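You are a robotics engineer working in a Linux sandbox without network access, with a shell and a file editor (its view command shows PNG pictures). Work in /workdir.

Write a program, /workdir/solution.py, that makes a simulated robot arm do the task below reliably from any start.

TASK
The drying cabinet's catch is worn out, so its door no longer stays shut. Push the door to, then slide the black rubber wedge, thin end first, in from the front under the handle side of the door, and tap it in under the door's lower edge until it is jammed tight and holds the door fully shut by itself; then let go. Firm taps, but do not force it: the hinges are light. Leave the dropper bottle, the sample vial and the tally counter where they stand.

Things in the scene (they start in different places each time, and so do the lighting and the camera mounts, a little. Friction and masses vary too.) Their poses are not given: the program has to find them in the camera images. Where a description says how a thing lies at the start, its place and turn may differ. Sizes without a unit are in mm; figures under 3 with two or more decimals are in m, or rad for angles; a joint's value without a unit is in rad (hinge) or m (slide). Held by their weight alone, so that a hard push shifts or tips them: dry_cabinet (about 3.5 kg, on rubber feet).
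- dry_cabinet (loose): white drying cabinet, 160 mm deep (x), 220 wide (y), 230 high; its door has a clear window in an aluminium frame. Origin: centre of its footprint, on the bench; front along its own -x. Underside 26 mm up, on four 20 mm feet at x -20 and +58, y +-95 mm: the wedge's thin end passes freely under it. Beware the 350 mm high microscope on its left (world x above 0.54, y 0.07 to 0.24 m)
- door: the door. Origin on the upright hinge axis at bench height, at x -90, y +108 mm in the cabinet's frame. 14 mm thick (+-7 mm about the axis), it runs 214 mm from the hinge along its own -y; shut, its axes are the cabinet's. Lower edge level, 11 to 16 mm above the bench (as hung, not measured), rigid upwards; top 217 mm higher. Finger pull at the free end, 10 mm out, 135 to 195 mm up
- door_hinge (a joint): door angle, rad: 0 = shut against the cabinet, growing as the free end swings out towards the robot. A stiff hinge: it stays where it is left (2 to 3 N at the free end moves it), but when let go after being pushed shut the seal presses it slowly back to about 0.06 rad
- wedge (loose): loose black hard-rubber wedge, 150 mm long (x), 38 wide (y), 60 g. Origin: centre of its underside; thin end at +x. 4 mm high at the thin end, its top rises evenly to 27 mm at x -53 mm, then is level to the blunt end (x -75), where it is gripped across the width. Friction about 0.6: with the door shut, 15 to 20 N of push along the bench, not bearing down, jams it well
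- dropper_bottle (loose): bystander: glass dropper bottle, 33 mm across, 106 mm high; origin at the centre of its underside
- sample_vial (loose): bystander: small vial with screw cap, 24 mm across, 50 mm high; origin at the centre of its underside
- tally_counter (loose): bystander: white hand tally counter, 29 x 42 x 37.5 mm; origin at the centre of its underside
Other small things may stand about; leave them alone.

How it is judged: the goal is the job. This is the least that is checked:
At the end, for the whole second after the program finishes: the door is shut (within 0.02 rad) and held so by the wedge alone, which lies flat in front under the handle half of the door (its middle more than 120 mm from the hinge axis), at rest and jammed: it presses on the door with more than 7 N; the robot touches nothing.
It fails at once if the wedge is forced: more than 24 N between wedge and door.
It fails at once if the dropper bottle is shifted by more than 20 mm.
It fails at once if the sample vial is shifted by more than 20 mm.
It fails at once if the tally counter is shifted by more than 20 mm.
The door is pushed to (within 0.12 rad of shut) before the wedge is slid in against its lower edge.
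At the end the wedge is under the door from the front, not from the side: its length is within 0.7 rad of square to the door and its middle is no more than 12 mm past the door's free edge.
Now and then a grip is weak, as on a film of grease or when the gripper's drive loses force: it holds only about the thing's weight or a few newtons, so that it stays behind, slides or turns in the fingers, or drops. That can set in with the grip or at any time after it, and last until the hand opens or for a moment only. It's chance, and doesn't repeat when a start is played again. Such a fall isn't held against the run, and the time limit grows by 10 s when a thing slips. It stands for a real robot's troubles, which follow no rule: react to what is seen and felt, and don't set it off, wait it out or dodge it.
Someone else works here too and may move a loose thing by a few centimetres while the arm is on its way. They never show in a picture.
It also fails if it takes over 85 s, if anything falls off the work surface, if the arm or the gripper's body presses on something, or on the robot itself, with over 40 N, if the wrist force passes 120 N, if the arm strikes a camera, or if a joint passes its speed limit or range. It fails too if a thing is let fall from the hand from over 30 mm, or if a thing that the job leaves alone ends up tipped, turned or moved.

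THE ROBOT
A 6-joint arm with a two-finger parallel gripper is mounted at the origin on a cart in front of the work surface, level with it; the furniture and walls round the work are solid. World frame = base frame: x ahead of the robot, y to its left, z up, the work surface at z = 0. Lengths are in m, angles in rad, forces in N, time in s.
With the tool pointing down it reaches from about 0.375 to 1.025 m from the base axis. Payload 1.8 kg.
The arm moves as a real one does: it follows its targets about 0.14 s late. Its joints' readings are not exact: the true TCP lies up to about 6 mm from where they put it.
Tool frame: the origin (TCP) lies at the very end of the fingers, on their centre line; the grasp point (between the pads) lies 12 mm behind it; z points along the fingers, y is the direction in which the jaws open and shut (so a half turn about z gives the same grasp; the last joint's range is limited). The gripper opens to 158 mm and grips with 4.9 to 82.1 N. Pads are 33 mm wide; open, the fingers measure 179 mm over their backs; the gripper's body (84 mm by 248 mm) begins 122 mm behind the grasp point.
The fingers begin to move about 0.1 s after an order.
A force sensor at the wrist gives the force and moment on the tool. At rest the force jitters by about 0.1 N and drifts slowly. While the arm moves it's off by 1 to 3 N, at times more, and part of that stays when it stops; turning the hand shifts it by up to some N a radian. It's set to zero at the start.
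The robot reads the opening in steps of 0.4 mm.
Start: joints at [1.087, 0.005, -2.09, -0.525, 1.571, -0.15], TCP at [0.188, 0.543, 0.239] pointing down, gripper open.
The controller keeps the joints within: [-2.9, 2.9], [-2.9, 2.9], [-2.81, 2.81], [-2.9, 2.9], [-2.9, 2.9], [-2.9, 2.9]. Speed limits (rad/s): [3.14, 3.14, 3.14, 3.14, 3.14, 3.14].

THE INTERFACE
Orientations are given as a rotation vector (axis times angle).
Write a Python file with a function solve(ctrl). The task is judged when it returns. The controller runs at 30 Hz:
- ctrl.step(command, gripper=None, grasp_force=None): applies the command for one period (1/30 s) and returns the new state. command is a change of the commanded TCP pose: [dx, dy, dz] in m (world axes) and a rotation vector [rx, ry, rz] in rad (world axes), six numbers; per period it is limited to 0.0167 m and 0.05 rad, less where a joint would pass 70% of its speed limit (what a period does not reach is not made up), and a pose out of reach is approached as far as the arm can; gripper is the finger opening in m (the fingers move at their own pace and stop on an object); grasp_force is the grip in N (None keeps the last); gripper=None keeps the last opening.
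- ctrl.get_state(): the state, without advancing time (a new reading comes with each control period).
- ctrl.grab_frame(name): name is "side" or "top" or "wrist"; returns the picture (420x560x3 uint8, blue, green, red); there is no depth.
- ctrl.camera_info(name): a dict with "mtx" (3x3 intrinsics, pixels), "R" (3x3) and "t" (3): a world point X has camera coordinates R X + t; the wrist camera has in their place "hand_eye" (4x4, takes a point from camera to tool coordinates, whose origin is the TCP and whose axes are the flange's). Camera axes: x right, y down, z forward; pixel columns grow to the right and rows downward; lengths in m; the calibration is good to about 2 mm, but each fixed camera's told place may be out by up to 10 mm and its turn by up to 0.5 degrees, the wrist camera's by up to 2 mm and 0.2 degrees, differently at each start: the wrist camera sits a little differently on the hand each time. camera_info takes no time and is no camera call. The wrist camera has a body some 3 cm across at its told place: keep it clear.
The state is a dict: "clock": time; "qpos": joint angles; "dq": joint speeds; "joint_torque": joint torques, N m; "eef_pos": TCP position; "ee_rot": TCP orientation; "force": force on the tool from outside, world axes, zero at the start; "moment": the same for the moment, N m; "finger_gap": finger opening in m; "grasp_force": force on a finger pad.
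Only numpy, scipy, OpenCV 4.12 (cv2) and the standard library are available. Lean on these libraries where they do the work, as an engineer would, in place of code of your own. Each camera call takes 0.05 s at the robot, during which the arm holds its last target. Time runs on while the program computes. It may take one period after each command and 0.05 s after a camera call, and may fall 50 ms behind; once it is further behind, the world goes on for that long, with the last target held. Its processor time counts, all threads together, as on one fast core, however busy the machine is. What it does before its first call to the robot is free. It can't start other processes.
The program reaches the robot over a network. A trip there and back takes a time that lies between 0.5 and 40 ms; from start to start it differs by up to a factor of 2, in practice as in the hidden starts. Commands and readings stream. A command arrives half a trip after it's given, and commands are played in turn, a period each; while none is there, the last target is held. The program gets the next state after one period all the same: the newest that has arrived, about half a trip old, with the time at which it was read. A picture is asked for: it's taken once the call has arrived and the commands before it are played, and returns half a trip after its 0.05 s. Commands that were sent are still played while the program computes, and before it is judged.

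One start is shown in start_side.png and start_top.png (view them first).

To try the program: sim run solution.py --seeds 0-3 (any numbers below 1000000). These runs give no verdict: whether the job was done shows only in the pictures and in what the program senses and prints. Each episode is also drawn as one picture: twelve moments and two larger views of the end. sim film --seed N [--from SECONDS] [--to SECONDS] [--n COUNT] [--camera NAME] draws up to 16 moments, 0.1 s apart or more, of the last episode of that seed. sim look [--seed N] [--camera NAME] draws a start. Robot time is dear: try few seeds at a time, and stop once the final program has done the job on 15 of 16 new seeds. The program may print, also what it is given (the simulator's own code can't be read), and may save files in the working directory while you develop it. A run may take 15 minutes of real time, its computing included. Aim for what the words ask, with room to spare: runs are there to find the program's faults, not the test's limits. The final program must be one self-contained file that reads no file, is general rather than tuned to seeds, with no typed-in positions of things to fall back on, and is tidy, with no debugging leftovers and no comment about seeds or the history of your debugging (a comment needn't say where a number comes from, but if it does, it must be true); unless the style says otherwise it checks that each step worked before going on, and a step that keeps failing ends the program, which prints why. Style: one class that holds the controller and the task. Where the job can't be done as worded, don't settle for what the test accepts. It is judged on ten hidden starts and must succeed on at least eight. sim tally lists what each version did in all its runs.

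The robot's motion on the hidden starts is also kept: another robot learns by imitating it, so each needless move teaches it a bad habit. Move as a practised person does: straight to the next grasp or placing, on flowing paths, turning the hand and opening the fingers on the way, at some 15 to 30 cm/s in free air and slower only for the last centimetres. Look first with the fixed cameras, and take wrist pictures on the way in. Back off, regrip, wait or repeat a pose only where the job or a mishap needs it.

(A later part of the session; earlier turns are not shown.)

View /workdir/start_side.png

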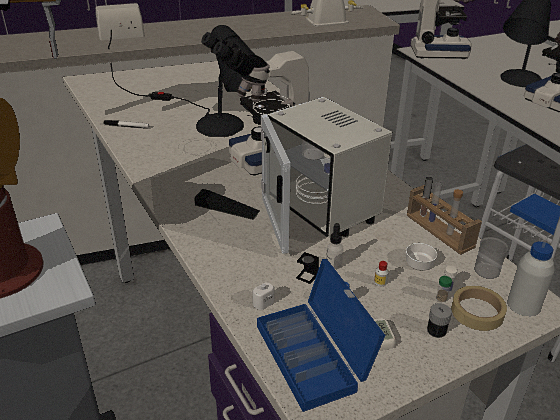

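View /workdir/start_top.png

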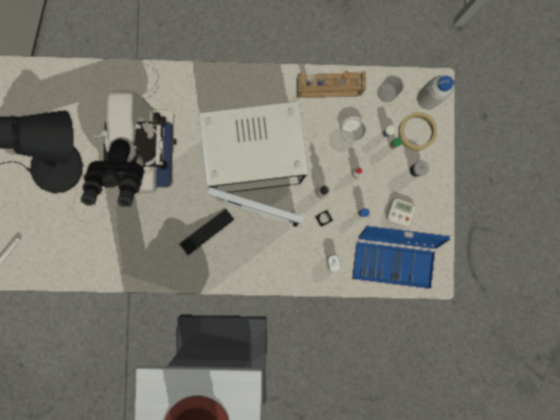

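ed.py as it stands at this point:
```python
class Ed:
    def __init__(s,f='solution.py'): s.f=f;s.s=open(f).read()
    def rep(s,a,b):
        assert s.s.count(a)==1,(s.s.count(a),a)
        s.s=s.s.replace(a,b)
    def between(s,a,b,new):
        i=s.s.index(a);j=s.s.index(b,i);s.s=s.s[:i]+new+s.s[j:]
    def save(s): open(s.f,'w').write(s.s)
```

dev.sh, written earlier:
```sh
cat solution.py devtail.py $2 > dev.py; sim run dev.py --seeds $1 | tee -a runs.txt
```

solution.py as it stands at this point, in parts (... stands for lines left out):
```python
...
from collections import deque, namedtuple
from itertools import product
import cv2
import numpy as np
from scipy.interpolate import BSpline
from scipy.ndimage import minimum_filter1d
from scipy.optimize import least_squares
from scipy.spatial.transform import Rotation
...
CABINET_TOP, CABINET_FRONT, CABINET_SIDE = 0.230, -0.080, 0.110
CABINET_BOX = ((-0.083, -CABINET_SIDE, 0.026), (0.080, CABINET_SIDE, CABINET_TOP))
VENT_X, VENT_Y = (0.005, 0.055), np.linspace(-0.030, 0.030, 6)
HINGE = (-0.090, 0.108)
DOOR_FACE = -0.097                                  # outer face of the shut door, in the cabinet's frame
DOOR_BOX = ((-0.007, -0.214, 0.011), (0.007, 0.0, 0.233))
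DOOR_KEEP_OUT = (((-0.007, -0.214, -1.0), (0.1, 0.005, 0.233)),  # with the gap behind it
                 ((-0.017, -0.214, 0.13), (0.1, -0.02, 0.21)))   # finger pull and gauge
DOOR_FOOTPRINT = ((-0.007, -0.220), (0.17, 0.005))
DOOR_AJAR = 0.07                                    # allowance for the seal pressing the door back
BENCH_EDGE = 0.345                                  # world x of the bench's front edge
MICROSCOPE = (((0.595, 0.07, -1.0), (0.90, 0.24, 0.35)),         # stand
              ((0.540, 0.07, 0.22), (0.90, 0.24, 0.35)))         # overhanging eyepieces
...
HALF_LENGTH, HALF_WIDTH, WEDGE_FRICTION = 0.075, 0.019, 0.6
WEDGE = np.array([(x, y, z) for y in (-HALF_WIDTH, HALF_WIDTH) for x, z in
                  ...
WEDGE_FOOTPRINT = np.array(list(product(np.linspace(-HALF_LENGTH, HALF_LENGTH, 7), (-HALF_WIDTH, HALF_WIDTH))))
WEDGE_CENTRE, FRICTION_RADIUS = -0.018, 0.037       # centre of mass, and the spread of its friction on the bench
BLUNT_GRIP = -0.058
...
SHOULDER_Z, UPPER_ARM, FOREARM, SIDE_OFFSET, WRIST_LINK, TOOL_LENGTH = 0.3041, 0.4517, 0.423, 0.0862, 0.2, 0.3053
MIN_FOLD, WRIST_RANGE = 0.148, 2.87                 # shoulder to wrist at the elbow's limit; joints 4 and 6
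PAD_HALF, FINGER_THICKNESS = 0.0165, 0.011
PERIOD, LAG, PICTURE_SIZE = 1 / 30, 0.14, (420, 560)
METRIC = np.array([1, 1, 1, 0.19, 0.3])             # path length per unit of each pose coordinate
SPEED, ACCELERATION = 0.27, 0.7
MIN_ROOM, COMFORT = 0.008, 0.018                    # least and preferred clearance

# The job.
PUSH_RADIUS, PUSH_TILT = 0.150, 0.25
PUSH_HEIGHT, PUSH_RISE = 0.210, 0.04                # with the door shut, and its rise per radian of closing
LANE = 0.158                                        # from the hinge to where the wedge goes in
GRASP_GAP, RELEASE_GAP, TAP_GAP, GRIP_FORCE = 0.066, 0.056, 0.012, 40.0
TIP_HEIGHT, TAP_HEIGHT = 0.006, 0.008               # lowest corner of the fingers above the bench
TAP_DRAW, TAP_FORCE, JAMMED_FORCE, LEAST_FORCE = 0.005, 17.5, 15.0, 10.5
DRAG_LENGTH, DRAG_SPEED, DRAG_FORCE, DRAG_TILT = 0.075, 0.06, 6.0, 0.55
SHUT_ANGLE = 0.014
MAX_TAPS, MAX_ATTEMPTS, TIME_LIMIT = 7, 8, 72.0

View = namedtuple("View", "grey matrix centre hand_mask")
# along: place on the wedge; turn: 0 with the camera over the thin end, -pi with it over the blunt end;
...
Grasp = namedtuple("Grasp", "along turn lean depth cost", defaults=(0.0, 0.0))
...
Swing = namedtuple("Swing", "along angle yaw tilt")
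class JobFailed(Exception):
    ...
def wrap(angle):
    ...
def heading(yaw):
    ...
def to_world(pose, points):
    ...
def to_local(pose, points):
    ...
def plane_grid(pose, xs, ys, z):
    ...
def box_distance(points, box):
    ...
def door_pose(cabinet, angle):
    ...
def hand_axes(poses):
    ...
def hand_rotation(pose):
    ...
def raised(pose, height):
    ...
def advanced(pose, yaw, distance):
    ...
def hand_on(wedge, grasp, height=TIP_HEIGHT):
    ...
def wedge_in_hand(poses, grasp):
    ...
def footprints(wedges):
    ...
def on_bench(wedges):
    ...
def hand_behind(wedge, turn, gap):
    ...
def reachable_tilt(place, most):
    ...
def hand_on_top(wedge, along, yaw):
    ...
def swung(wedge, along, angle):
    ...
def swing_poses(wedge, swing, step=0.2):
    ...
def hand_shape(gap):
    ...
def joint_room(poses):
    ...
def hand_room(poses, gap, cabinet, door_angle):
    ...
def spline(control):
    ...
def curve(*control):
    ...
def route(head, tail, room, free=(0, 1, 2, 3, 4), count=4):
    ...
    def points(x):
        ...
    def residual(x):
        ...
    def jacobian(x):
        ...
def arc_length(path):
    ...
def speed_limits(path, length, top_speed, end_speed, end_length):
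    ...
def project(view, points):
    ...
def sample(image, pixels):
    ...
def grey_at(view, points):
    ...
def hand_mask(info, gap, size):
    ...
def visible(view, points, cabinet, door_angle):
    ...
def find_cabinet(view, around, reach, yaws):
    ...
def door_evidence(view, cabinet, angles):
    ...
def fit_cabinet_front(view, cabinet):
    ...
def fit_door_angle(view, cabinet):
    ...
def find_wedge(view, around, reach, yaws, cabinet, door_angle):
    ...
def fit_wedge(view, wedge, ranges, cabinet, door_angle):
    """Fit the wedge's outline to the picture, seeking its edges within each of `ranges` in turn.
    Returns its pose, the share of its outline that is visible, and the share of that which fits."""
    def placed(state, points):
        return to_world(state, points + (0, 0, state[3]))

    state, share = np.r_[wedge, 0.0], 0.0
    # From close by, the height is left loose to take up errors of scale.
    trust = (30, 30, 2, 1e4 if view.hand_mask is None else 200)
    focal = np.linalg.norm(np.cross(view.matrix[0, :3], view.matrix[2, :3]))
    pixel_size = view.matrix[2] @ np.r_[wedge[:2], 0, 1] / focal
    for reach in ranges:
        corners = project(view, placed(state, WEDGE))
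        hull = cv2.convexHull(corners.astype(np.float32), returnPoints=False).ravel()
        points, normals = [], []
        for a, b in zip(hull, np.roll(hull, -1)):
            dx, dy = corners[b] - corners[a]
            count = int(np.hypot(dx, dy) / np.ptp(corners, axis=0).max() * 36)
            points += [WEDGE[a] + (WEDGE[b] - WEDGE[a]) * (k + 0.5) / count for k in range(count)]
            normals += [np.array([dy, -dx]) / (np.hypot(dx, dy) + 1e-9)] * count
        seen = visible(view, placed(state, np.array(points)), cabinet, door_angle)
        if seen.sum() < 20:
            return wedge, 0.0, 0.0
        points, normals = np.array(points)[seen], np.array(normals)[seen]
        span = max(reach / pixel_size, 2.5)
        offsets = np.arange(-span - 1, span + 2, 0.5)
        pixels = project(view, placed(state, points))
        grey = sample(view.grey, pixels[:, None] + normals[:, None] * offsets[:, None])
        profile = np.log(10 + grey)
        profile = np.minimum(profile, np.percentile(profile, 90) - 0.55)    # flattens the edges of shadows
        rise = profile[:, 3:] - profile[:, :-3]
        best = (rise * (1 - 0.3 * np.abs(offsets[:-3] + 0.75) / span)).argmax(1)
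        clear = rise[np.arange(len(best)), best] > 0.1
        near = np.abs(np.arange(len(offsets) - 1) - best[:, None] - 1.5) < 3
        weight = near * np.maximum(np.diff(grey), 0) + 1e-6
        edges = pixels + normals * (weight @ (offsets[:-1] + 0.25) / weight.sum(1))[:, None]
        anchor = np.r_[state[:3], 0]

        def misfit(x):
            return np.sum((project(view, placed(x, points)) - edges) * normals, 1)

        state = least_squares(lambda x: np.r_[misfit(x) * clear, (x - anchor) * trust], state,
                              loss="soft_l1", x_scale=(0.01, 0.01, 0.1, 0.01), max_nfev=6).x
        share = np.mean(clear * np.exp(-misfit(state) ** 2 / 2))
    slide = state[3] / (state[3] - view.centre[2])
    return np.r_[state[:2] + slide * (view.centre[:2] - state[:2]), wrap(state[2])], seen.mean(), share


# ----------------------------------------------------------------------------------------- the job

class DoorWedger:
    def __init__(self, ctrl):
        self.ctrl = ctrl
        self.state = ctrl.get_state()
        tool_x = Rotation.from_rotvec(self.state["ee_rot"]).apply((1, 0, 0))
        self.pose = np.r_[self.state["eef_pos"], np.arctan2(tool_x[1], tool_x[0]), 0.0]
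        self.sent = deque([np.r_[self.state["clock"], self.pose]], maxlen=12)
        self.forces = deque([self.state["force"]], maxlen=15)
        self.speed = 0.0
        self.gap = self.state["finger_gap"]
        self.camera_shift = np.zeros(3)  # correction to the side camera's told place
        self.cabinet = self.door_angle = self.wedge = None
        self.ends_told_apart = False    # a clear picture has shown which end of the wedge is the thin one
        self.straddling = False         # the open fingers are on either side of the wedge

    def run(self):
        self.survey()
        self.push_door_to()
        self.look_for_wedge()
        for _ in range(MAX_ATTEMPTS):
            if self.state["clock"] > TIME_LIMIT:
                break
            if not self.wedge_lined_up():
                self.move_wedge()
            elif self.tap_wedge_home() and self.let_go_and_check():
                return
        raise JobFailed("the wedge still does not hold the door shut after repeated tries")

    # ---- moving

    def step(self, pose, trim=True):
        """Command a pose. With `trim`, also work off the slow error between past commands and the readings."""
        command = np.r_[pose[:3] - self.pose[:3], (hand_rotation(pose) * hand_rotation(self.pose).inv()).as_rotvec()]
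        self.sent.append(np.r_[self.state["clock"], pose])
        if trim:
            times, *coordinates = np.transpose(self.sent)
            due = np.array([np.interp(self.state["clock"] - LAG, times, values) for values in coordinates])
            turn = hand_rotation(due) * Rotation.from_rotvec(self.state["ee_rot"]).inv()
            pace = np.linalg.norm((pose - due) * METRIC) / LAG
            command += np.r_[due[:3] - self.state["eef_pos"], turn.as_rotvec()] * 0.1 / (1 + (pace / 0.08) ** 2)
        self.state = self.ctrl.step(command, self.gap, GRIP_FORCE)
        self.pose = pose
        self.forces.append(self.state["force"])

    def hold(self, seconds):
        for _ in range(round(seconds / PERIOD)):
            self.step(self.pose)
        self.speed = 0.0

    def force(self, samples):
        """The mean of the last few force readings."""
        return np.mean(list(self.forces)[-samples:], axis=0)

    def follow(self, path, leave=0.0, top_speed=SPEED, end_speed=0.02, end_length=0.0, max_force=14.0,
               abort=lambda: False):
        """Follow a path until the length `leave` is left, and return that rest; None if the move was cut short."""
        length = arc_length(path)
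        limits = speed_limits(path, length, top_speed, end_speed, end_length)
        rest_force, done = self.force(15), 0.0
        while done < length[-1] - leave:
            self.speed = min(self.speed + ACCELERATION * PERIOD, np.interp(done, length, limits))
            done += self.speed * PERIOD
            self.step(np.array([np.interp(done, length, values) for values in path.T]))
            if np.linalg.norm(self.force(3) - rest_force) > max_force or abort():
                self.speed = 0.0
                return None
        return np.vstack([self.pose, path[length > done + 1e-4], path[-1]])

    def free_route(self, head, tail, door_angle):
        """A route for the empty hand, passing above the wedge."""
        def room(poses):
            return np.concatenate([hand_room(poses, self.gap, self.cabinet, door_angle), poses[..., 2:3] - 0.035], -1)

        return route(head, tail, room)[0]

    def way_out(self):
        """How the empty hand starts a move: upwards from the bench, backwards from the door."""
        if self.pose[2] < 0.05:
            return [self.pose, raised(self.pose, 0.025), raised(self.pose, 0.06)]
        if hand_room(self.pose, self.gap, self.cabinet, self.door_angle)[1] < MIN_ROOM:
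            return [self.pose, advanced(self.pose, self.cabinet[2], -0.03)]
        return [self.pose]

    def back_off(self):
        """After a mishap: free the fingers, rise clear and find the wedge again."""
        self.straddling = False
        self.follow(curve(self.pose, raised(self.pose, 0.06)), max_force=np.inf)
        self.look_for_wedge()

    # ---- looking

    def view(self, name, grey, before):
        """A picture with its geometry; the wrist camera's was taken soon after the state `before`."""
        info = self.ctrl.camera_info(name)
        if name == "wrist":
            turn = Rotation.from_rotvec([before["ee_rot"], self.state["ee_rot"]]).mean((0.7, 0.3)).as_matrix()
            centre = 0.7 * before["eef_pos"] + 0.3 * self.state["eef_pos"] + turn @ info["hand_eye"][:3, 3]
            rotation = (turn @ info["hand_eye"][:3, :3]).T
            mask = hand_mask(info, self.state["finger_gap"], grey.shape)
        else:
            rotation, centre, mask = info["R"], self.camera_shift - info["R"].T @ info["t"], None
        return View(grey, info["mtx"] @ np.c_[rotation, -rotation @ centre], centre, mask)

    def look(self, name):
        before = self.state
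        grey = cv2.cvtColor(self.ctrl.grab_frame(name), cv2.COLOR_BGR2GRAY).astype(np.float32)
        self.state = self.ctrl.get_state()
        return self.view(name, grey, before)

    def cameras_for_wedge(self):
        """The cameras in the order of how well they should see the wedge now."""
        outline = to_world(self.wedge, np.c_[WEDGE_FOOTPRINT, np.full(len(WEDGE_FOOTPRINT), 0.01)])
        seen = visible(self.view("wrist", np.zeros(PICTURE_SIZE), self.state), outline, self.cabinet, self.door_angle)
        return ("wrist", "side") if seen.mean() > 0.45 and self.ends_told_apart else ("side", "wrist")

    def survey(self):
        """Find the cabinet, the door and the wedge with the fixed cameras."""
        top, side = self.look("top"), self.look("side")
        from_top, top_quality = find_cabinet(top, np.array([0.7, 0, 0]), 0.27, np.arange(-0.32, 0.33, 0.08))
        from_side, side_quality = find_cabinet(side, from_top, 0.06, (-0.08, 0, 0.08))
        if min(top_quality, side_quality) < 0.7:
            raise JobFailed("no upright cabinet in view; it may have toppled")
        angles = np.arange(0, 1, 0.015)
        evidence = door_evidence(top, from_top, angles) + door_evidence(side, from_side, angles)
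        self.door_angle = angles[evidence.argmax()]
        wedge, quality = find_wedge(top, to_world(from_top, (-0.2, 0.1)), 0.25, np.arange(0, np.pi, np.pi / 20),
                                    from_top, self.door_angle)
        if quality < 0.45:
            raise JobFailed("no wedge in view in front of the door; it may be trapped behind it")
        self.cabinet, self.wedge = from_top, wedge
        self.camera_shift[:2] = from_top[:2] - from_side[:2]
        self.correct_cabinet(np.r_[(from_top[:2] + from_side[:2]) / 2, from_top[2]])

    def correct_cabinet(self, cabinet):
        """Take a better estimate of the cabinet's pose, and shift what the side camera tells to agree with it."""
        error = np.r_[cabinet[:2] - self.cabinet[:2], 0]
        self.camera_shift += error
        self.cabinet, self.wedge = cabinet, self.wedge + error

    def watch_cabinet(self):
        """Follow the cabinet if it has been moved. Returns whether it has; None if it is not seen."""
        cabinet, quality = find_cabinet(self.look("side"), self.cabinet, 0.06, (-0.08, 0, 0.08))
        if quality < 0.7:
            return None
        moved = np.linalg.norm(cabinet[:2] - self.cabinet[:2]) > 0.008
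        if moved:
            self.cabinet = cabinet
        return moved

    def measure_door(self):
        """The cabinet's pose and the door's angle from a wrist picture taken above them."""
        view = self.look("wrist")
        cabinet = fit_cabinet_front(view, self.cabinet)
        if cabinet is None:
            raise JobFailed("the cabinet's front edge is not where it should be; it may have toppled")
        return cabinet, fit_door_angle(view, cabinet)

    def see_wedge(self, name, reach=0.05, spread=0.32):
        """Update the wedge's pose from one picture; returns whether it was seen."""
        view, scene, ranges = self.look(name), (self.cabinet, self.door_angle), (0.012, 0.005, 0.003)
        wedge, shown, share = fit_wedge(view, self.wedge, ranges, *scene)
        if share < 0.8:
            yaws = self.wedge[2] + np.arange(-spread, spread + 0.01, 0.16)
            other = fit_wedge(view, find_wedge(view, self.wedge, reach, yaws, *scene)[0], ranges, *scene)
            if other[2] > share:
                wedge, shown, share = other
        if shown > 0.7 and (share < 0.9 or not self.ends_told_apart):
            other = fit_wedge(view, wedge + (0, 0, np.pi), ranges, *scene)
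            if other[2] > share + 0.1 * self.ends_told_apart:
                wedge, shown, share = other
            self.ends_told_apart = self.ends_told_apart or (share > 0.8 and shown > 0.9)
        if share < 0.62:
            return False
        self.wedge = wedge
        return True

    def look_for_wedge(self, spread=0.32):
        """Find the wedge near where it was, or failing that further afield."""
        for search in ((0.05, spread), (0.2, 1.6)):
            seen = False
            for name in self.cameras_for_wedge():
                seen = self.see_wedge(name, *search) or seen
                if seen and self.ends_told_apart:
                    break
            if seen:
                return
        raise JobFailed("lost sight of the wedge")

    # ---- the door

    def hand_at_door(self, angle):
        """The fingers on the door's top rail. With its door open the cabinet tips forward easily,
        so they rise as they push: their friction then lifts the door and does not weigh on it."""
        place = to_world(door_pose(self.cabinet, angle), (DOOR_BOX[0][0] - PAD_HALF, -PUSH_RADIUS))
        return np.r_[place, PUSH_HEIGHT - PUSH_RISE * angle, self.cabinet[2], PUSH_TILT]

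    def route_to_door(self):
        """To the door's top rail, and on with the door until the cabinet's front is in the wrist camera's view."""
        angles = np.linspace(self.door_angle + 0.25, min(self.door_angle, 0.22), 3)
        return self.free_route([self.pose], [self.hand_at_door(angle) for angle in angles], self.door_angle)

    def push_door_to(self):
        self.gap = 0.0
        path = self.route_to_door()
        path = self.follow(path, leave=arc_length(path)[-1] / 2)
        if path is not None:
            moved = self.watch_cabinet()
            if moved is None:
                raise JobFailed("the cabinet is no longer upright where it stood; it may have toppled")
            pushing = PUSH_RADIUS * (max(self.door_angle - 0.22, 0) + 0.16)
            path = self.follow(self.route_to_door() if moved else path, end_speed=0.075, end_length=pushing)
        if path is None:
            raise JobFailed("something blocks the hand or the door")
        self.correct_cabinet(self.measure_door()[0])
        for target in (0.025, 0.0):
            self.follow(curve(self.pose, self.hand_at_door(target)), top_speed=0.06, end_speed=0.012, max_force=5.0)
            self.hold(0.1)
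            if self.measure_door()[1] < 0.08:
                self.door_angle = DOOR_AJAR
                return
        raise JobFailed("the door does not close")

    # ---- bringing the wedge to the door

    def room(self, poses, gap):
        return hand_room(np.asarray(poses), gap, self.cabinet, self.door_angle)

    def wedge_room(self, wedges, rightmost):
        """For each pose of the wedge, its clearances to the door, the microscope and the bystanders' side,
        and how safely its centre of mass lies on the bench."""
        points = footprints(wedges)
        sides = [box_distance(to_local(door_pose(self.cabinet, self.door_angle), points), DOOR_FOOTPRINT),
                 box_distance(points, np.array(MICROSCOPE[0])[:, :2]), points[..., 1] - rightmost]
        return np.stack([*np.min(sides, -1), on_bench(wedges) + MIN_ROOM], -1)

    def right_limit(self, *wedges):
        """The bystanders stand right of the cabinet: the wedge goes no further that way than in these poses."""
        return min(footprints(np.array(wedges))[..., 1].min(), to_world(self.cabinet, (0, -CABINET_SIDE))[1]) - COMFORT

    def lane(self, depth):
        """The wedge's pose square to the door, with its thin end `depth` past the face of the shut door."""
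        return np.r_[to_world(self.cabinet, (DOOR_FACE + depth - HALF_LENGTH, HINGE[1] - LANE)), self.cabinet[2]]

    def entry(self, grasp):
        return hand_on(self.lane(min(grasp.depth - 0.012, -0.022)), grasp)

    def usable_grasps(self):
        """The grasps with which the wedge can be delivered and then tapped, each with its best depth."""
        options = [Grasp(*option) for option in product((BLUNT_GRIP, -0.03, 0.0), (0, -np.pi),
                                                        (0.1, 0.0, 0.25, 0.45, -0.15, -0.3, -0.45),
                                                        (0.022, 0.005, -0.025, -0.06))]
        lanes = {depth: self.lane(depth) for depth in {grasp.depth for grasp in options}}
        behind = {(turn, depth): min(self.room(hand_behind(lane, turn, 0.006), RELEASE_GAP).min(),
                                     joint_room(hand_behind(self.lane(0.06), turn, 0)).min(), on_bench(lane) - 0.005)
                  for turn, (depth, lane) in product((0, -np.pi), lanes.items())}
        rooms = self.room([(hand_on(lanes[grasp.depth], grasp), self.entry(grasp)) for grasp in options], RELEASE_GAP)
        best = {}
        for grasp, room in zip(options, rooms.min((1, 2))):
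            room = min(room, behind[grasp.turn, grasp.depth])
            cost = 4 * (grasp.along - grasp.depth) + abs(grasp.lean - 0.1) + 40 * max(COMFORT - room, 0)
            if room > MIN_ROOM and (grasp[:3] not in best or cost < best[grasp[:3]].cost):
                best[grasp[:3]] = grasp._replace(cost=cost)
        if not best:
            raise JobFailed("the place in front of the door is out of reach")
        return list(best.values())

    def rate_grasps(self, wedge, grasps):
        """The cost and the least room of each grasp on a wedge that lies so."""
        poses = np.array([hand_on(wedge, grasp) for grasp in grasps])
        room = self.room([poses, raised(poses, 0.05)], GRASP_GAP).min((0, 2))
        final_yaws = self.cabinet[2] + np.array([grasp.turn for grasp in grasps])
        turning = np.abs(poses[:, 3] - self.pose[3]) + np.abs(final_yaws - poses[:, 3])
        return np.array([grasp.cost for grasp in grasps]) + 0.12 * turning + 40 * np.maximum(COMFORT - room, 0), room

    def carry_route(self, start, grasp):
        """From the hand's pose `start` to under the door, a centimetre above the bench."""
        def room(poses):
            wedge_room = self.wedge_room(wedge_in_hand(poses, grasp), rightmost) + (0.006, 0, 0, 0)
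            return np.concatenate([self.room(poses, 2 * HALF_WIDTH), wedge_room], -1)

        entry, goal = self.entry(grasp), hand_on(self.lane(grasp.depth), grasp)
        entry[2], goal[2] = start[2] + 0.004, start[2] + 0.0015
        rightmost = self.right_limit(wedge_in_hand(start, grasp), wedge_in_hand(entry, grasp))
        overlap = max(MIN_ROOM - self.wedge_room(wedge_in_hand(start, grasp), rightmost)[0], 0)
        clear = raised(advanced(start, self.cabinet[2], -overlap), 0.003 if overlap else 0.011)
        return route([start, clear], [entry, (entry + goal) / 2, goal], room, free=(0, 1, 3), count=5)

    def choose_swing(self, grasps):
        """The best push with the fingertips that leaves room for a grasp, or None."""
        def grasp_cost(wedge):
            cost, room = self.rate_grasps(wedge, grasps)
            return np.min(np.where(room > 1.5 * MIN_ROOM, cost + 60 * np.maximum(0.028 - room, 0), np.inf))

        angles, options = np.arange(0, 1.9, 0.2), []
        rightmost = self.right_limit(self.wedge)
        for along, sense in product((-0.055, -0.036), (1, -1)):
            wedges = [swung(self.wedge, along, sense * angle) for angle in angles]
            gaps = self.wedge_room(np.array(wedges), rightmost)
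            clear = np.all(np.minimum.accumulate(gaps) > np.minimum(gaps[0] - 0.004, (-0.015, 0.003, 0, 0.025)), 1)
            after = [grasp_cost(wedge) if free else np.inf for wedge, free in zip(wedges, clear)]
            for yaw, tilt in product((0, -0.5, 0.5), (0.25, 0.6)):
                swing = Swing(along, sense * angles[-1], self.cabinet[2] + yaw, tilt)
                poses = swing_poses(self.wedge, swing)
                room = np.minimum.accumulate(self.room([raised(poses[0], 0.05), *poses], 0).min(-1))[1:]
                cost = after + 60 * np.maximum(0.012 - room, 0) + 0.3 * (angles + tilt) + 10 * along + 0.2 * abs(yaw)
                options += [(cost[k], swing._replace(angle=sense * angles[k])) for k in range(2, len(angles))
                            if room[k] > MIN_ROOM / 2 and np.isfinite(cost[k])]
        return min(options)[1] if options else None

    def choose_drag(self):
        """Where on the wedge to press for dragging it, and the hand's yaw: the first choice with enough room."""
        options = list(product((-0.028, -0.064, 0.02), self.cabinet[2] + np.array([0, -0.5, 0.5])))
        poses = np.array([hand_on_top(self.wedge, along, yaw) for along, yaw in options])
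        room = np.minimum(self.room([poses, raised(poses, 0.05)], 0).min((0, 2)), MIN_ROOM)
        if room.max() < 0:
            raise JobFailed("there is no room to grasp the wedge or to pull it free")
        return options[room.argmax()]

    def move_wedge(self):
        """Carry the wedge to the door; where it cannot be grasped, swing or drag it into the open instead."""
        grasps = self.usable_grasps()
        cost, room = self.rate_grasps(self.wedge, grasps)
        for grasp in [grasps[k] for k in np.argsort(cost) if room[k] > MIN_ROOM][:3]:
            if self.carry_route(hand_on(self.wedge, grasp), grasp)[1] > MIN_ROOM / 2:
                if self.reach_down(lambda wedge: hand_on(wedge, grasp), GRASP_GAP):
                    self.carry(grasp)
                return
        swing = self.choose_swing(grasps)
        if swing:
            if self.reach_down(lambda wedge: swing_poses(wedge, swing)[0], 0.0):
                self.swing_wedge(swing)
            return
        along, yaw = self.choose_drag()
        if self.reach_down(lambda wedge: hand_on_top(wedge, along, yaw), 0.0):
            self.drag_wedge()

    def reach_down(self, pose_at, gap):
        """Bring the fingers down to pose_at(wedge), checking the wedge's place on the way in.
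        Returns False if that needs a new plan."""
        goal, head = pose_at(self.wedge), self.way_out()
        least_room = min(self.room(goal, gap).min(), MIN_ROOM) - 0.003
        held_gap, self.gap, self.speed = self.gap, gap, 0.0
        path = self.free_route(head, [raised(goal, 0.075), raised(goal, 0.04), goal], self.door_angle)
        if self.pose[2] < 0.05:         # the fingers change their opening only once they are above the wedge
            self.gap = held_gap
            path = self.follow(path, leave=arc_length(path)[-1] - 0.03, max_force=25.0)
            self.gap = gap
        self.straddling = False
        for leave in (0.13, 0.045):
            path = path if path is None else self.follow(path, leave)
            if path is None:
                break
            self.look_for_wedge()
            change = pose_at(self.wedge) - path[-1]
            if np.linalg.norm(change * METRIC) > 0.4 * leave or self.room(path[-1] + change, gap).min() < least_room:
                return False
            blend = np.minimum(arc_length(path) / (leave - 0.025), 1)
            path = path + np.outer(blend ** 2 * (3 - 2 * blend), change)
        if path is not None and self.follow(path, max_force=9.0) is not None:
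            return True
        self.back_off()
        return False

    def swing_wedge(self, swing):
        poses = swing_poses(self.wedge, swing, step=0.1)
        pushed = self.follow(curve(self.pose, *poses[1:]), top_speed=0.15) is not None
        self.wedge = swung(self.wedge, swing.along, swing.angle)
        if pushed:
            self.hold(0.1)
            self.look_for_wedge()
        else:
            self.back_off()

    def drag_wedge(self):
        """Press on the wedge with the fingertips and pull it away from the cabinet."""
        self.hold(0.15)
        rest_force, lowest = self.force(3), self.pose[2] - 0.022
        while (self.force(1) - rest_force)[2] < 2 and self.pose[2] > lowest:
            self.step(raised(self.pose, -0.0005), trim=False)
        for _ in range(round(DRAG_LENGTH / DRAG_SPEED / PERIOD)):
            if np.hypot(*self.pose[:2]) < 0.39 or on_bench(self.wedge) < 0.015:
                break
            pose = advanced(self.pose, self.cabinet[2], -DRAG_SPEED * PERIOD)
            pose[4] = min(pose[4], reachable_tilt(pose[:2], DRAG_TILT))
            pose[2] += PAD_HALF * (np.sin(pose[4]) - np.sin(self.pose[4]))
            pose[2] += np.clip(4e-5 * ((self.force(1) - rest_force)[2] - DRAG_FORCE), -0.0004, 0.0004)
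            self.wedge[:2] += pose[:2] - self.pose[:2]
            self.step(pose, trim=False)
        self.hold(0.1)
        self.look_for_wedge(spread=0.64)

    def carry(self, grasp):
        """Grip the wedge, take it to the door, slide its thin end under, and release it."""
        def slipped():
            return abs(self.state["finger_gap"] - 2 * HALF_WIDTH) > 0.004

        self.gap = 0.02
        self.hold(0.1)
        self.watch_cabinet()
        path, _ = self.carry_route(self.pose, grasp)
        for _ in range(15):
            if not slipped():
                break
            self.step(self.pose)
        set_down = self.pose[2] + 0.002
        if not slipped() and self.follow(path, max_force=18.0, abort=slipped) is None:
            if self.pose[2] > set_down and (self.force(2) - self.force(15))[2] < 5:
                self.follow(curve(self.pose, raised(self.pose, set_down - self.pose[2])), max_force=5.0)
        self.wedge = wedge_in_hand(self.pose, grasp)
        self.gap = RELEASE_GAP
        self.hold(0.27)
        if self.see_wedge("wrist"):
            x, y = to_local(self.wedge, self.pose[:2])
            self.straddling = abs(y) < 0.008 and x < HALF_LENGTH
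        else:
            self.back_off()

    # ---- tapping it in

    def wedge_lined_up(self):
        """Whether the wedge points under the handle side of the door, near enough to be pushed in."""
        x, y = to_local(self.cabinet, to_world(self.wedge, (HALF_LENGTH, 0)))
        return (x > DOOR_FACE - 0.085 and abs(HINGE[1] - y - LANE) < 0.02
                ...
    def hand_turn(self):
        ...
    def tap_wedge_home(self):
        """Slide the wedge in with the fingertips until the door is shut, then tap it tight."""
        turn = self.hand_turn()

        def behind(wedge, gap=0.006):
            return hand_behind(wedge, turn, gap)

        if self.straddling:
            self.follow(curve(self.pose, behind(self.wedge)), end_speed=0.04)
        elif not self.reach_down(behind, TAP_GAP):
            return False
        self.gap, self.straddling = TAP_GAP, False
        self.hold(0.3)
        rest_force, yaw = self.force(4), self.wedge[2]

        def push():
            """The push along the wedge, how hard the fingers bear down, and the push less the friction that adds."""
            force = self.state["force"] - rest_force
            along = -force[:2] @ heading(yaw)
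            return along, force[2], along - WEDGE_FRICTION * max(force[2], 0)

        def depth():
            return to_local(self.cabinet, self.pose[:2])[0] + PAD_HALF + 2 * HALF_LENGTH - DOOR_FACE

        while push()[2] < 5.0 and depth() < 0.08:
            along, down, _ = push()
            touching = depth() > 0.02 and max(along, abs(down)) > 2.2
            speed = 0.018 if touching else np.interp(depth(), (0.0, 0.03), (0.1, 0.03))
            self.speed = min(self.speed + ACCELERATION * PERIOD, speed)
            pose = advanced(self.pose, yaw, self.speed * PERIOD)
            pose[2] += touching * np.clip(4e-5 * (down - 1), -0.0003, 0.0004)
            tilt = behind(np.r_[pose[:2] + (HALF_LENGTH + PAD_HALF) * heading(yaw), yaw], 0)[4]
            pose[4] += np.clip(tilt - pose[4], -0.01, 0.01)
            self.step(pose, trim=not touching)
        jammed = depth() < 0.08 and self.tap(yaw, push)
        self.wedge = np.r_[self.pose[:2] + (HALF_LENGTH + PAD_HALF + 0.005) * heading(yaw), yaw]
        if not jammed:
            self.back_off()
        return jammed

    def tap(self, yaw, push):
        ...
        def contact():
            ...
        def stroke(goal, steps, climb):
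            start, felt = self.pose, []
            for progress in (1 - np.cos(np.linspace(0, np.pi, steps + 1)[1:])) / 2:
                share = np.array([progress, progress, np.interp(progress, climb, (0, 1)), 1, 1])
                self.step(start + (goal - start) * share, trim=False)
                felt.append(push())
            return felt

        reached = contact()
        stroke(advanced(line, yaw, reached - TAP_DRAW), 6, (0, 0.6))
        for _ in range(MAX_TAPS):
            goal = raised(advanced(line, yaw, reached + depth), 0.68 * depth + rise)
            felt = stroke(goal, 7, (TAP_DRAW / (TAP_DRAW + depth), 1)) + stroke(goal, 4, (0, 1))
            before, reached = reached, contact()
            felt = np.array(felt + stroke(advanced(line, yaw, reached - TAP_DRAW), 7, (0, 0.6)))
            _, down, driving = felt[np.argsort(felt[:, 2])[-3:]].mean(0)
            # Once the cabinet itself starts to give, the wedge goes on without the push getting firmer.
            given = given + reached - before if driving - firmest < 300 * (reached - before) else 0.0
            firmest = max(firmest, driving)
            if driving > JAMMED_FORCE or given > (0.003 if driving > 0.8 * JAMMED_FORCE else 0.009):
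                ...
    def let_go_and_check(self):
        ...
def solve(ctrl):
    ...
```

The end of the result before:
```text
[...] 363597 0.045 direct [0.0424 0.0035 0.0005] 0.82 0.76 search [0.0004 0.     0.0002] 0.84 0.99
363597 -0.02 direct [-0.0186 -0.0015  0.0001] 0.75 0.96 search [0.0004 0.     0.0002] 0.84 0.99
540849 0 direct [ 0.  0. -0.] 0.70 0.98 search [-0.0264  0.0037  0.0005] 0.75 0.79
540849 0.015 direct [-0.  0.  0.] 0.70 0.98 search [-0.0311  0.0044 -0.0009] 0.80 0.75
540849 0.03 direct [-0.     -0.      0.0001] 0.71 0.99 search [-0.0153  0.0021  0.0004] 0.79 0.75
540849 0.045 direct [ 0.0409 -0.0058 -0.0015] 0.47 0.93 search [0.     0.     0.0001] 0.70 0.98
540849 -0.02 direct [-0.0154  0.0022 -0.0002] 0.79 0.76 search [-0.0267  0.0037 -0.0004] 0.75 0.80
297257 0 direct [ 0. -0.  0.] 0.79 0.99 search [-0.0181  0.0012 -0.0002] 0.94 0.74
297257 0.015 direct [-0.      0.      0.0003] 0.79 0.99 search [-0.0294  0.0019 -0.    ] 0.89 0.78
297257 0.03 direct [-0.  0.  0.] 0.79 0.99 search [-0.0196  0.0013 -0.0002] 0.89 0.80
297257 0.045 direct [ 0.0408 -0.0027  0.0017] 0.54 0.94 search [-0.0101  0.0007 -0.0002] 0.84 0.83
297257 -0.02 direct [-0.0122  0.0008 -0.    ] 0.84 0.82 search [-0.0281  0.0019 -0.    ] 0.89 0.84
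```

```bash
cd /workdir && cat pull.py; python3 - <<'E'
import pickle,numpy as np
np.set_printoptions(precision=1,suppress=True,linewidth=200)
for rid in '937634 363597 540849 297257 941832'.split():
    L=pickle.load(open(f'd/r{rid}.pkl','rb'))
    S=[s for p,s,t in L['log'] if t=='tap_wedge_home']
    g=np.array([s['finger_gap'] for s in S])*1e3;k=np.argmax(g<54)
    print(rid,g[k-1:k+14]); F=np.array([s['force'] for s in S]);F-=F[k+3]; print('  slide max',np.abs(F[k+5:]).max(0))
E
```

```text
def EXTRA(J):
    J.hold(1.5);print('door later',J.measure_door()[1])
    J.door_angle=0.;J.see_wedge('wrist');g=Grasp(-.06,J.hand_turn(),.12 if not J.hand_turn() else .15)
    J.gap=.066;p=hand_on(J.wedge,g);J.follow(curve(J.pose,raised(p,.08),raised(p,.04),p));J.hold(.6);F0=J.force(8);J.gap=.02;J.hold(.4)
    yaw=J.cabinet[2];x0=J.state['eef_pos'].copy();out=[]
    for k in range(150):
        F=J.state['force']-F0
        J.step(raised(advanced(J.pose,yaw,-.004/30),np.clip(F[2]*.00003,-.0003,.0003)),trim=False)
        if k%8==0:out.append('%.1f:%.1f/%.1f'%((x0-J.state['eef_pos'])[:2]@heading(yaw)*1e3,F[:2]@heading(yaw),F[2]))
    print('pull mm:F/Fz',' '.join(out))
    J.gap=.06;J.hold(.3);J.follow(curve(J.pose,raised(J.pose,.04),raised(advanced(J.pose,yaw,-.0),.04)+(0,.07,0,0,0),J.pose+(0,.07,.005,0,0)));J.hold(.4);F0=J.force(6)
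    for k in range(150):
        J.step(raised(J.pose,-.0002),trim=False)
        if J.state['force'][2]-F0[2]>2.5:break
    print('bench at',J.state['eef_pos'][2]-PAD_HALF*abs(np.sin(J.pose[4])))
937634 [56.  52.7 45.8 37.3 28.2 20.1 16.1 13.9 13.2 12.4 12.1 12.1 12.1 12.1 12.1]
  slide max [5.3 0.8 5.8]
363597 [56.  52.7 45.8 37.3 28.2 20.1 16.1 13.9 13.2 12.4 12.1 12.1 12.1 12.1 12.1]
  slide max [6.4 1.7 6. ]
540849 [56.  52.7 45.8 37.3 28.2 20.1 16.1 13.9 13.2 12.4 12.1 12.1 12.1 12.1 12.1]
  slide max [7.9 2.1 6.5]
297257 [56.  52.7 45.8 37.3 28.2 20.1 16.1 13.9 13.2 12.4 12.1 12.1 12.1 12.1 12.1]
  slide max [5.2 1.1 2.8]
941832 [56.  52.7 45.8 37.3 28.2 20.1 16.1 13.9 13.2 12.4 12.1 12.1 12.1 12.1 12.1]
  slide max [11.6  3.1 11.3]
```

```bash
cd /workdir && python3 - <<'E'
from ed import Ed
e=Ed()
e.rep('''    def hold(self, seconds):
        for _ in range(round(seconds / PERIOD)):
            self.step(self.pose)
        self.speed = 0.0
''','''    def hold(self, seconds, until=lambda: False):
        """Keep still for a time, or until a condition is met; returns whether it is."""
        for _ in range(round(seconds / PERIOD)):
            if until():
                break
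            self.step(self.pose)
        self.speed = 0.0
        return until()
''')
e.between('''        for _ in range(15):
            if not slipped():''','''    # ---- tapping it in''','''        set_down = self.pose[2] + 0.002
        if self.hold(0.5, until=lambda: not slipped()) and self.follow(path, max_force=18.0, abort=slipped) is None:
            if self.pose[2] > set_down and (self.force(2) - self.force(15))[2] < 5:
                self.follow(curve(self.pose, raised(self.pose, set_down - self.pose[2])), max_force=5.0)
        self.wedge = wedge_in_hand(self.pose, grasp)
        self.release()

    def release(self):
        """Open the fingers and see where the wedge lies; it may have slid between them."""
        self.gap = RELEASE_GAP
        self.hold(0.27)
        if self.see_wedge("wrist", slides=(-0.025, -0.05, 0.025)):
            x, y = to_local(self.wedge, self.pose[:2])
            self.straddling = abs(y) < 0.008 and x < HALF_LENGTH
        else:
            self.back_off()

''')
e.rep('''    def see_wedge(self, name, reach=0.05, spread=0.32):
        """Update the wedge's pose from one picture; returns whether it was seen."""
''','''    def see_wedge(self, name, reach=0.05, spread=0.32, slides=()):
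        """Update the wedge's pose from one picture; returns whether it was seen.
        Unless the fit is very good, the wedge is also tried shifted lengthwise by each of `slides`."""
''')
e.rep('''        if share < 0.8:
            yaws''','''        if share < 0.96:
            starts = [np.r_[to_world(self.wedge, (slide, 0)), wedge[2]] for slide in slides]
            fits = [(wedge, shown, share)] + [fit_wedge(view, start, ranges, *scene) for start in starts]
            wedge, shown, share = max(fits, key=lambda fit: fit[2])
        if share < 0.8:
            yaws''')
e.rep('''        self.hold(0.3)
        rest_force, yaw''','''        self.hold(0.3)
        if not self.hold(0.2, until=lambda: self.state["finger_gap"] < 1.6 * HALF_WIDTH):
            self.release()              # the fingers have closed on the wedge instead of behind it
            return False
        rest_force, yaw''')
e.rep('''        while push()[2] < 5.0 and depth() < 0.08:
''','''        def astray():
            return depth() > 0.08 or push()[1] > 20.0

        while push()[2] < 5.0 and not astray():
''')
e.rep("jammed = depth() < 0.08 and self.tap","jammed = not astray() and self.tap")
e.save()
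E
sh dev.sh 110 slip.py | cut -c1-150|tail -22; cat slip.py pull.py > sp.py; sh dev.sh 109 sp.py | cut -c1-400 | tail -14
```

```text
     5.01- 5.06 see_wedge side True [ 0.493  0.075 -1.178] tcp [ 0.557 -0.134  0.209 -0.002  0.25 ]
     6.55- 6.60 see_wedge side True [ 0.493  0.075 -1.178] tcp [ 0.502  0.105  0.123 -0.008  0.55 ]
     6.97- 7.02 see_wedge wrist True [ 0.489  0.079 -1.181] tcp [ 0.518  0.144  0.06  -0.002  0.599]
     5.06- 7.72 reach_down True
     9.05- 9.10 see_wedge wrist True [ 0.473  0.077 -0.294] tcp [ 0.442  0.123  0.011 -0.002  0.323]
     7.72- 9.10 swing_wedge [-0.055  0.8   -0.002  0.6  ]
     9.88- 9.93 see_wedge wrist True [ 0.471  0.076 -0.277] tcp [ 0.429  0.108  0.103 -0.159  0.203]
    10.40-10.45 see_wedge wrist True [ 0.474  0.077 -0.271] tcp [ 0.416  0.092  0.052 -0.279  0.101]
     9.10-11.15 reach_down True
    11.25-11.31 watch_cabinet False
    INJECT 1 12.1417
    13.71-13.76 see_wedge wrist True [ 0.498 -0.14   0.043] tcp [ 0.466 -0.143  0.009 -0.002  0.1  ]
    11.15-13.76 carry [-0.058  0.     0.1    0.022 -0.32 ]
         tap [ 0.01   0.    10.938  1.374 10.008 14.94   0.004]
         tap [ 0.013 -0.    24.3   12.433 16.84  26.03   0.002]
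    17.16-18.56 tap True
    13.76-18.56 tap_wedge_home True
    20.23-20.27 measure_door (array([ 0.673, -0.093, -0.002]), np.float64(-0.006000000000000012))
    DONE 20.275
    id 387433
seed 110 drawn, picture: /workdir/pics/film_45_110.png
1 run
         tap [ 0.01   0.    11.184 -2.819 11.184 11.236  0.002]
         tap [ 0.013 -0.    13.429  1.056 12.208 16.105  0.004]
    14.68-16.08 tap True
    11.08-16.08 tap_wedge_home True
    17.78-17.83 measure_door (array([ 0.707, -0.074,  0.124]), np.float64(-1.734723475976807e-17))
    DONE 17.8333
    19.33-19.38 measure_door (array([ 0.707, -0.074,  0.124]), np.float64(-1.734723475976807e-17))
    door later -1.734723475976807e-17
    19.38-19.43 see_wedge wrist True [ 0.597 -0.146  0.072] tcp [ 0.52  -0.144  0.22   0.109  0.22 ]
    pull mm:F/Fz -0.0:1.2/-6.4 -0.0:1.1/-7.3 -0.2:-3.3/-8.4 -0.7:-3.9/-6.0 -1.0:-5.6/-0.9 -1.0:-2.0/-3.6 -1.1:-1.3/-1.9 -1.0:0.6/-2.6 -1.0:2.3/-2.6 -1.0:3.7/-3.0 -0.8:5.0/-2.3 -0.6:5.7/-2.1 -0.1:6.3/-1.4 0.5:6.5/-0.9 1.3:6.8/0.1 2.0:7.2/0.7 2.8:7.4/1.7 3.4:8.4/3.2 5.0:7.9/2.7
    bench at 0.016953517968268054
    id 363597
seed 109 drawn, picture: /workdir/pics/film_46_109.png
1 run
```

```bash
cd /workdir && cat > pull.py <<'E'
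def EXTRA(J):
    global GRIP_FORCE
    J.door_angle=0.;J.see_wedge('wrist');g=Grasp(-.06,J.hand_turn(),.12 if not J.hand_turn() else .15)
    J.gap=.066;p=hand_on(J.wedge,g,.009);J.follow(curve(J.pose,raised(p,.08),raised(p,.04),p));J.hold(1.2)
    for k in range(15): J.step(J.pose,trim=False)
    F0=J.force(8);GRIP_FORCE=20.
    yaw=J.cabinet[2];h=heading(yaw);n=heading(yaw+np.pi/2)
    def go(N,v,fz,show):
        x0=J.state['eef_pos'].copy();out=[]
        for k in range(N):
            if J.gap>.03:J.gap-=.001
            F=J.state['force']-F0
            p=raised(advanced(J.pose,yaw,-v/30),np.clip((F[2]-fz)*.00004,-.0003,.0003))
            p[:2]+=n*(F[:2]@n)*3e-5
            J.step(p,trim=False)
            if k%show==0:out.append('%.1f:%.1f/%.1f'%((x0-J.state['eef_pos'])[:2]@h*1e3,F[:2]@h,F[2]))
        print('mm:F/Fz',' '.join(out))
    go(50,0,0,10);go(130,.006,0,6);go(30,.006,0,10);go(120,.006,14,12)
E
sh dev.sh 109,108,104 pull.py | grep -E "seed|tap|mm:|measure" | cut -c1-400
```

```text
seed 109: ran (33.42 s, 0.15 s of it while the program computed)
     3.92- 3.97 measure_door (array([ 0.705, -0.074,  0.109]), np.float64(0.009999999999999974))
     4.83- 4.89 measure_door (array([ 0.705, -0.073,  0.11 ]), np.float64(0.015714285714285684))
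         tap [ 0.01   0.    12.008 -2.566 12.008 12.304  0.002]
         tap [ 0.013 -0.    14.89   1.503 13.468 15.903  0.003]
         tap [ 0.015 -0.001 16.262  4.506 13.132 19.309  0.005]
    14.09-16.09 tap True
    11.09-16.09 tap_wedge_home True
    17.79-17.84 measure_door (array([ 0.71 , -0.073,  0.13 ]), np.float64(-1.734723475976807e-17))
    mm:F/Fz -0.1:0.1/0.0 -0.3:-0.0/0.0 -0.3:-0.1/0.1 -0.5:-0.9/0.9 -0.5:1.2/-4.4
    mm:F/Fz 0.0:1.6/-3.9 -0.0:-7.9/8.6 -0.0:-3.4/4.3 1.6:4.6/-5.1 3.1:5.0/-4.1 3.7:5.2/-4.7 4.4:5.0/-5.8 4.5:3.7/-3.6 4.6:1.6/7.4 4.6:7.1/4.2 6.5:7.5/0.9 7.9:7.7/1.0 9.2:7.1/1.1 10.7:7.1/0.8 12.1:6.8/1.2 13.6:6.9/0.9 15.0:6.6/0.5 16.4:6.5/0.7 17.8:6.4/0.2 19.1:6.1/0.5 20.4:5.8/0.1 21.7:5.6/0.5
    mm:F/Fz 0.2:5.5/0.2 2.3:5.7/0.0 4.4:5.6/-0.2
    mm:F/Fz 0.2:5.7/0.2 1.8:3.9/2.7 1.9:8.2/5.5 2.2:8.3/10.2 2.5:10.6/11.5 3.6:11.8/12.5 5.2:12.5/13.5 7.0:12.7/14.6 8.7:14.0/16.9 12.5:12.5/14.9
seed 108: ran (32.01 s, 0.12 s of it while the program computed)
     3.95- 4.00 measure_door (array([ 0.696, -0.076, -0.05 ]), np.float64(0.15799999999999986))
     4.70- 4.75 measure_door (array([ 0.696, -0.076, -0.05 ]), np.float64(0.03899999999999995))
         tap [ 0.01   0.     9.77  -0.702  9.77   9.857  0.002]
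         tap [ 0.013 -0.    13.396 -0.515 12.932 14.545  0.002]
         tap [ 0.015 -0.001 16.445  4.317 13.453 18.448  0.004]
    12.68-14.68 tap True
    10.54-14.68 tap_wedge_home True
    16.38-16.43 measure_door (array([ 0.699, -0.077, -0.033]), np.float64(0.001999999999999981))
    mm:F/Fz -0.0:0.1/0.0 -0.0:0.1/-0.1 -0.0:0.0/0.0 0.0:0.5/-0.6 0.2:-0.0/-0.6
    mm:F/Fz 0.0:-2.8/0.3 -0.0:-3.1/-0.8 -0.0:-3.4/-2.9 -0.1:-3.7/-4.5 -0.0:0.8/-5.7 -0.0:1.4/3.5 0.5:7.3/2.4 1.3:8.3/3.5 2.5:8.9/3.5 5.0:7.7/1.5 6.8:7.1/0.9 8.2:6.7/1.1 9.6:6.7/0.9 11.1:6.7/1.2 12.7:6.2/0.4 14.1:6.2/0.3 15.4:6.1/0.1 16.6:5.8/0.1 17.8:5.9/0.1 19.1:6.1/0.3 20.4:5.8/0.3 21.7:5.5/-0.1
    mm:F/Fz 0.2:5.4/0.1 2.3:5.2/0.3 4.4:5.1/0.1
    mm:F/Fz 0.4:4.6/-0.1 3.4:1.8/-0.3 3.4:1.4/8.6 3.3:0.9/15.0 3.4:5.2/13.7 3.8:9.2/11.0 4.5:10.7/12.6 6.1:11.4/14.1 8.1:11.9/14.8 10.0:12.7/17.1
seed 104: ran (34.38 s, 0.3 s of it while the program computed)
     4.05- 4.10 measure_door (array([ 0.693, -0.116, -0.116]), np.float64(0.2949999999999997))
     5.10- 5.15 measure_door (array([ 0.694, -0.116, -0.115]), np.float64(0.04499999999999994))
         tap [ 0.01   0.    10.486 -2.935 10.486 10.812  0.002]
         tap [ 0.013 -0.    22.222 11.095 15.565 25.021  0.002]
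    15.68-17.07 tap True
    13.01-17.07 tap_wedge_home True
    18.74-18.79 measure_door (array([ 0.692, -0.116, -0.109]), np.float64(-0.005000000000000013))
    mm:F/Fz 0.0:-0.1/0.1 0.0:-0.1/0.1 0.0:-0.1/0.1 0.4:0.3/-0.9 0.4:-0.8/-0.7
    mm:F/Fz 0.0:-1.3/-0.4 -0.0:-1.5/-0.3 0.0:-1.1/-0.7 0.3:3.5/-6.1 0.8:3.6/-6.7 0.8:-2.1/6.4 0.8:2.7/5.7 1.8:8.4/0.3 3.2:8.2/0.5 4.5:9.0/0.9 6.0:8.3/0.7 7.4:8.3/0.5 8.7:8.1/0.5 10.1:8.1/0.1 11.3:7.9/0.3 12.6:8.0/0.2 13.9:7.7/0.1 15.2:7.5/0.2 16.4:7.3/0.2 17.7:7.1/0.3 19.1:7.4/-0.2 20.2:7.2/0.2
    mm:F/Fz 0.2:7.1/0.2 2.3:6.9/0.3 4.4:6.6/0.2
    mm:F/Fz 0.2:6.3/0.4 1.9:4.3/1.0 1.9:5.3/8.4 1.9:7.1/11.2 2.0:8.9/13.3 2.4:13.4/11.3 3.5:14.0/12.8 5.4:14.1/13.6 7.3:14.9/14.3 9.2:15.6/16.3
seed 104 drawn, picture: /workdir/pics/film_49_104.png
seed 108 drawn, picture: /workdir/pics/film_49_108.png
seed 109 drawn, picture: /workdir/pics/film_49_109.png
```

```bash
cd /workdir && python3 - <<'E'
from ed import Ed
e=Ed()
e.rep("0.005, 17.5, 15.0, 10.5","0.005, 18.5, 16.0, 10.5")
e.rep("driving > 0.8 * JAMMED_FORCE","driving > 0.75 * JAMMED_FORCE")
e.save()
E
python3 -m pyflakes solution.py 2>&1 | head; awk 'length>120{print FNR}' solution.py; grep -n -i -E "seed|debug|note\(" solution.py; sim run solution.py --seeds 200-207 | tee final.txt | cut -c1-220
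```

```text
seed 200: ran (19.62 s, 0.05 s of it while the program computed)
  peaks (forces smoothed over 0.04 s; joint_speed as a share of its limit): {'wrist_N': 21.6, 'joint_speed': 0.42}
  printed:
    Done: the wedge holds the door shut.
seed 201: ran (21.89 s, 0.11 s of it while the program computed)
  peaks (forces smoothed over 0.04 s; joint_speed as a share of its limit): {'wrist_N': 21.02, 'joint_speed': 0.56}
  printed:
    Done: the wedge holds the door shut.
seed 202: ran (19.5 s, 0.11 s of it while the program computed)
  peaks (forces smoothed over 0.04 s; joint_speed as a share of its limit): {'wrist_N': 14.32, 'joint_speed': 0.69}
  printed:
    Done: the wedge holds the door shut.
seed 203: ran (1.47 s, 0.07 s of it while the program computed)
  peaks (forces smoothed over 0.04 s; joint_speed as a share of its limit): {'wrist_N': 0.73, 'joint_speed': 0.0}
  printed:
    Stopped: no wedge in view in front of the door; it may be trapped behind it.
seed 204: ran (21.24 s, 0.33 s of it while the program computed)
  peaks (forces smoothed over 0.04 s; joint_speed as a share of its limit): {'wrist_N': 31.01, 'joint_speed': 0.56}
  printed:
    Done: the wedge holds the door shut.
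seed 205: ran (17.72 s, 0.16 s of it while the program computed)
  peaks (forces smoothed over 0.04 s; joint_speed as a share of its limit): {'wrist_N': 19.25, 'joint_speed': 0.38}; upsets: ['wedge was moved 21 mm at 2.9 s']
  printed:
    Done: the wedge holds the door shut.
seed 206: ran (1.4 s)
  peaks (forces smoothed over 0.04 s; joint_speed as a share of its limit): {'wrist_N': 0.73, 'joint_speed': 0.0}
  printed:
    Stopped: no upright cabinet in view; it may have toppled.
seed 207: ran (18.98 s, 0.13 s of it while the program computed)
  peaks (forces smoothed over 0.04 s; joint_speed as a share of its limit): {'wrist_N': 28.07, 'joint_speed': 0.47}; upsets: ['wedge was moved 16 mm at 2.6 s']
  printed:
    Done: the wedge holds the door shut.
seed 200 drawn, picture: /workdir/pics/film_57_200.png
seed 201 drawn, picture: /workdir/pics/film_57_201.png
seed 202 drawn, picture: /workdir/pics/film_57_202.png
seed 204 drawn, picture: /workdir/pics/film_57_204.png
seed 205 drawn, picture: /workdir/pics/film_57_205.png
seed 207 drawn, picture: /workdir/pics/film_57_207.png
8 run
```

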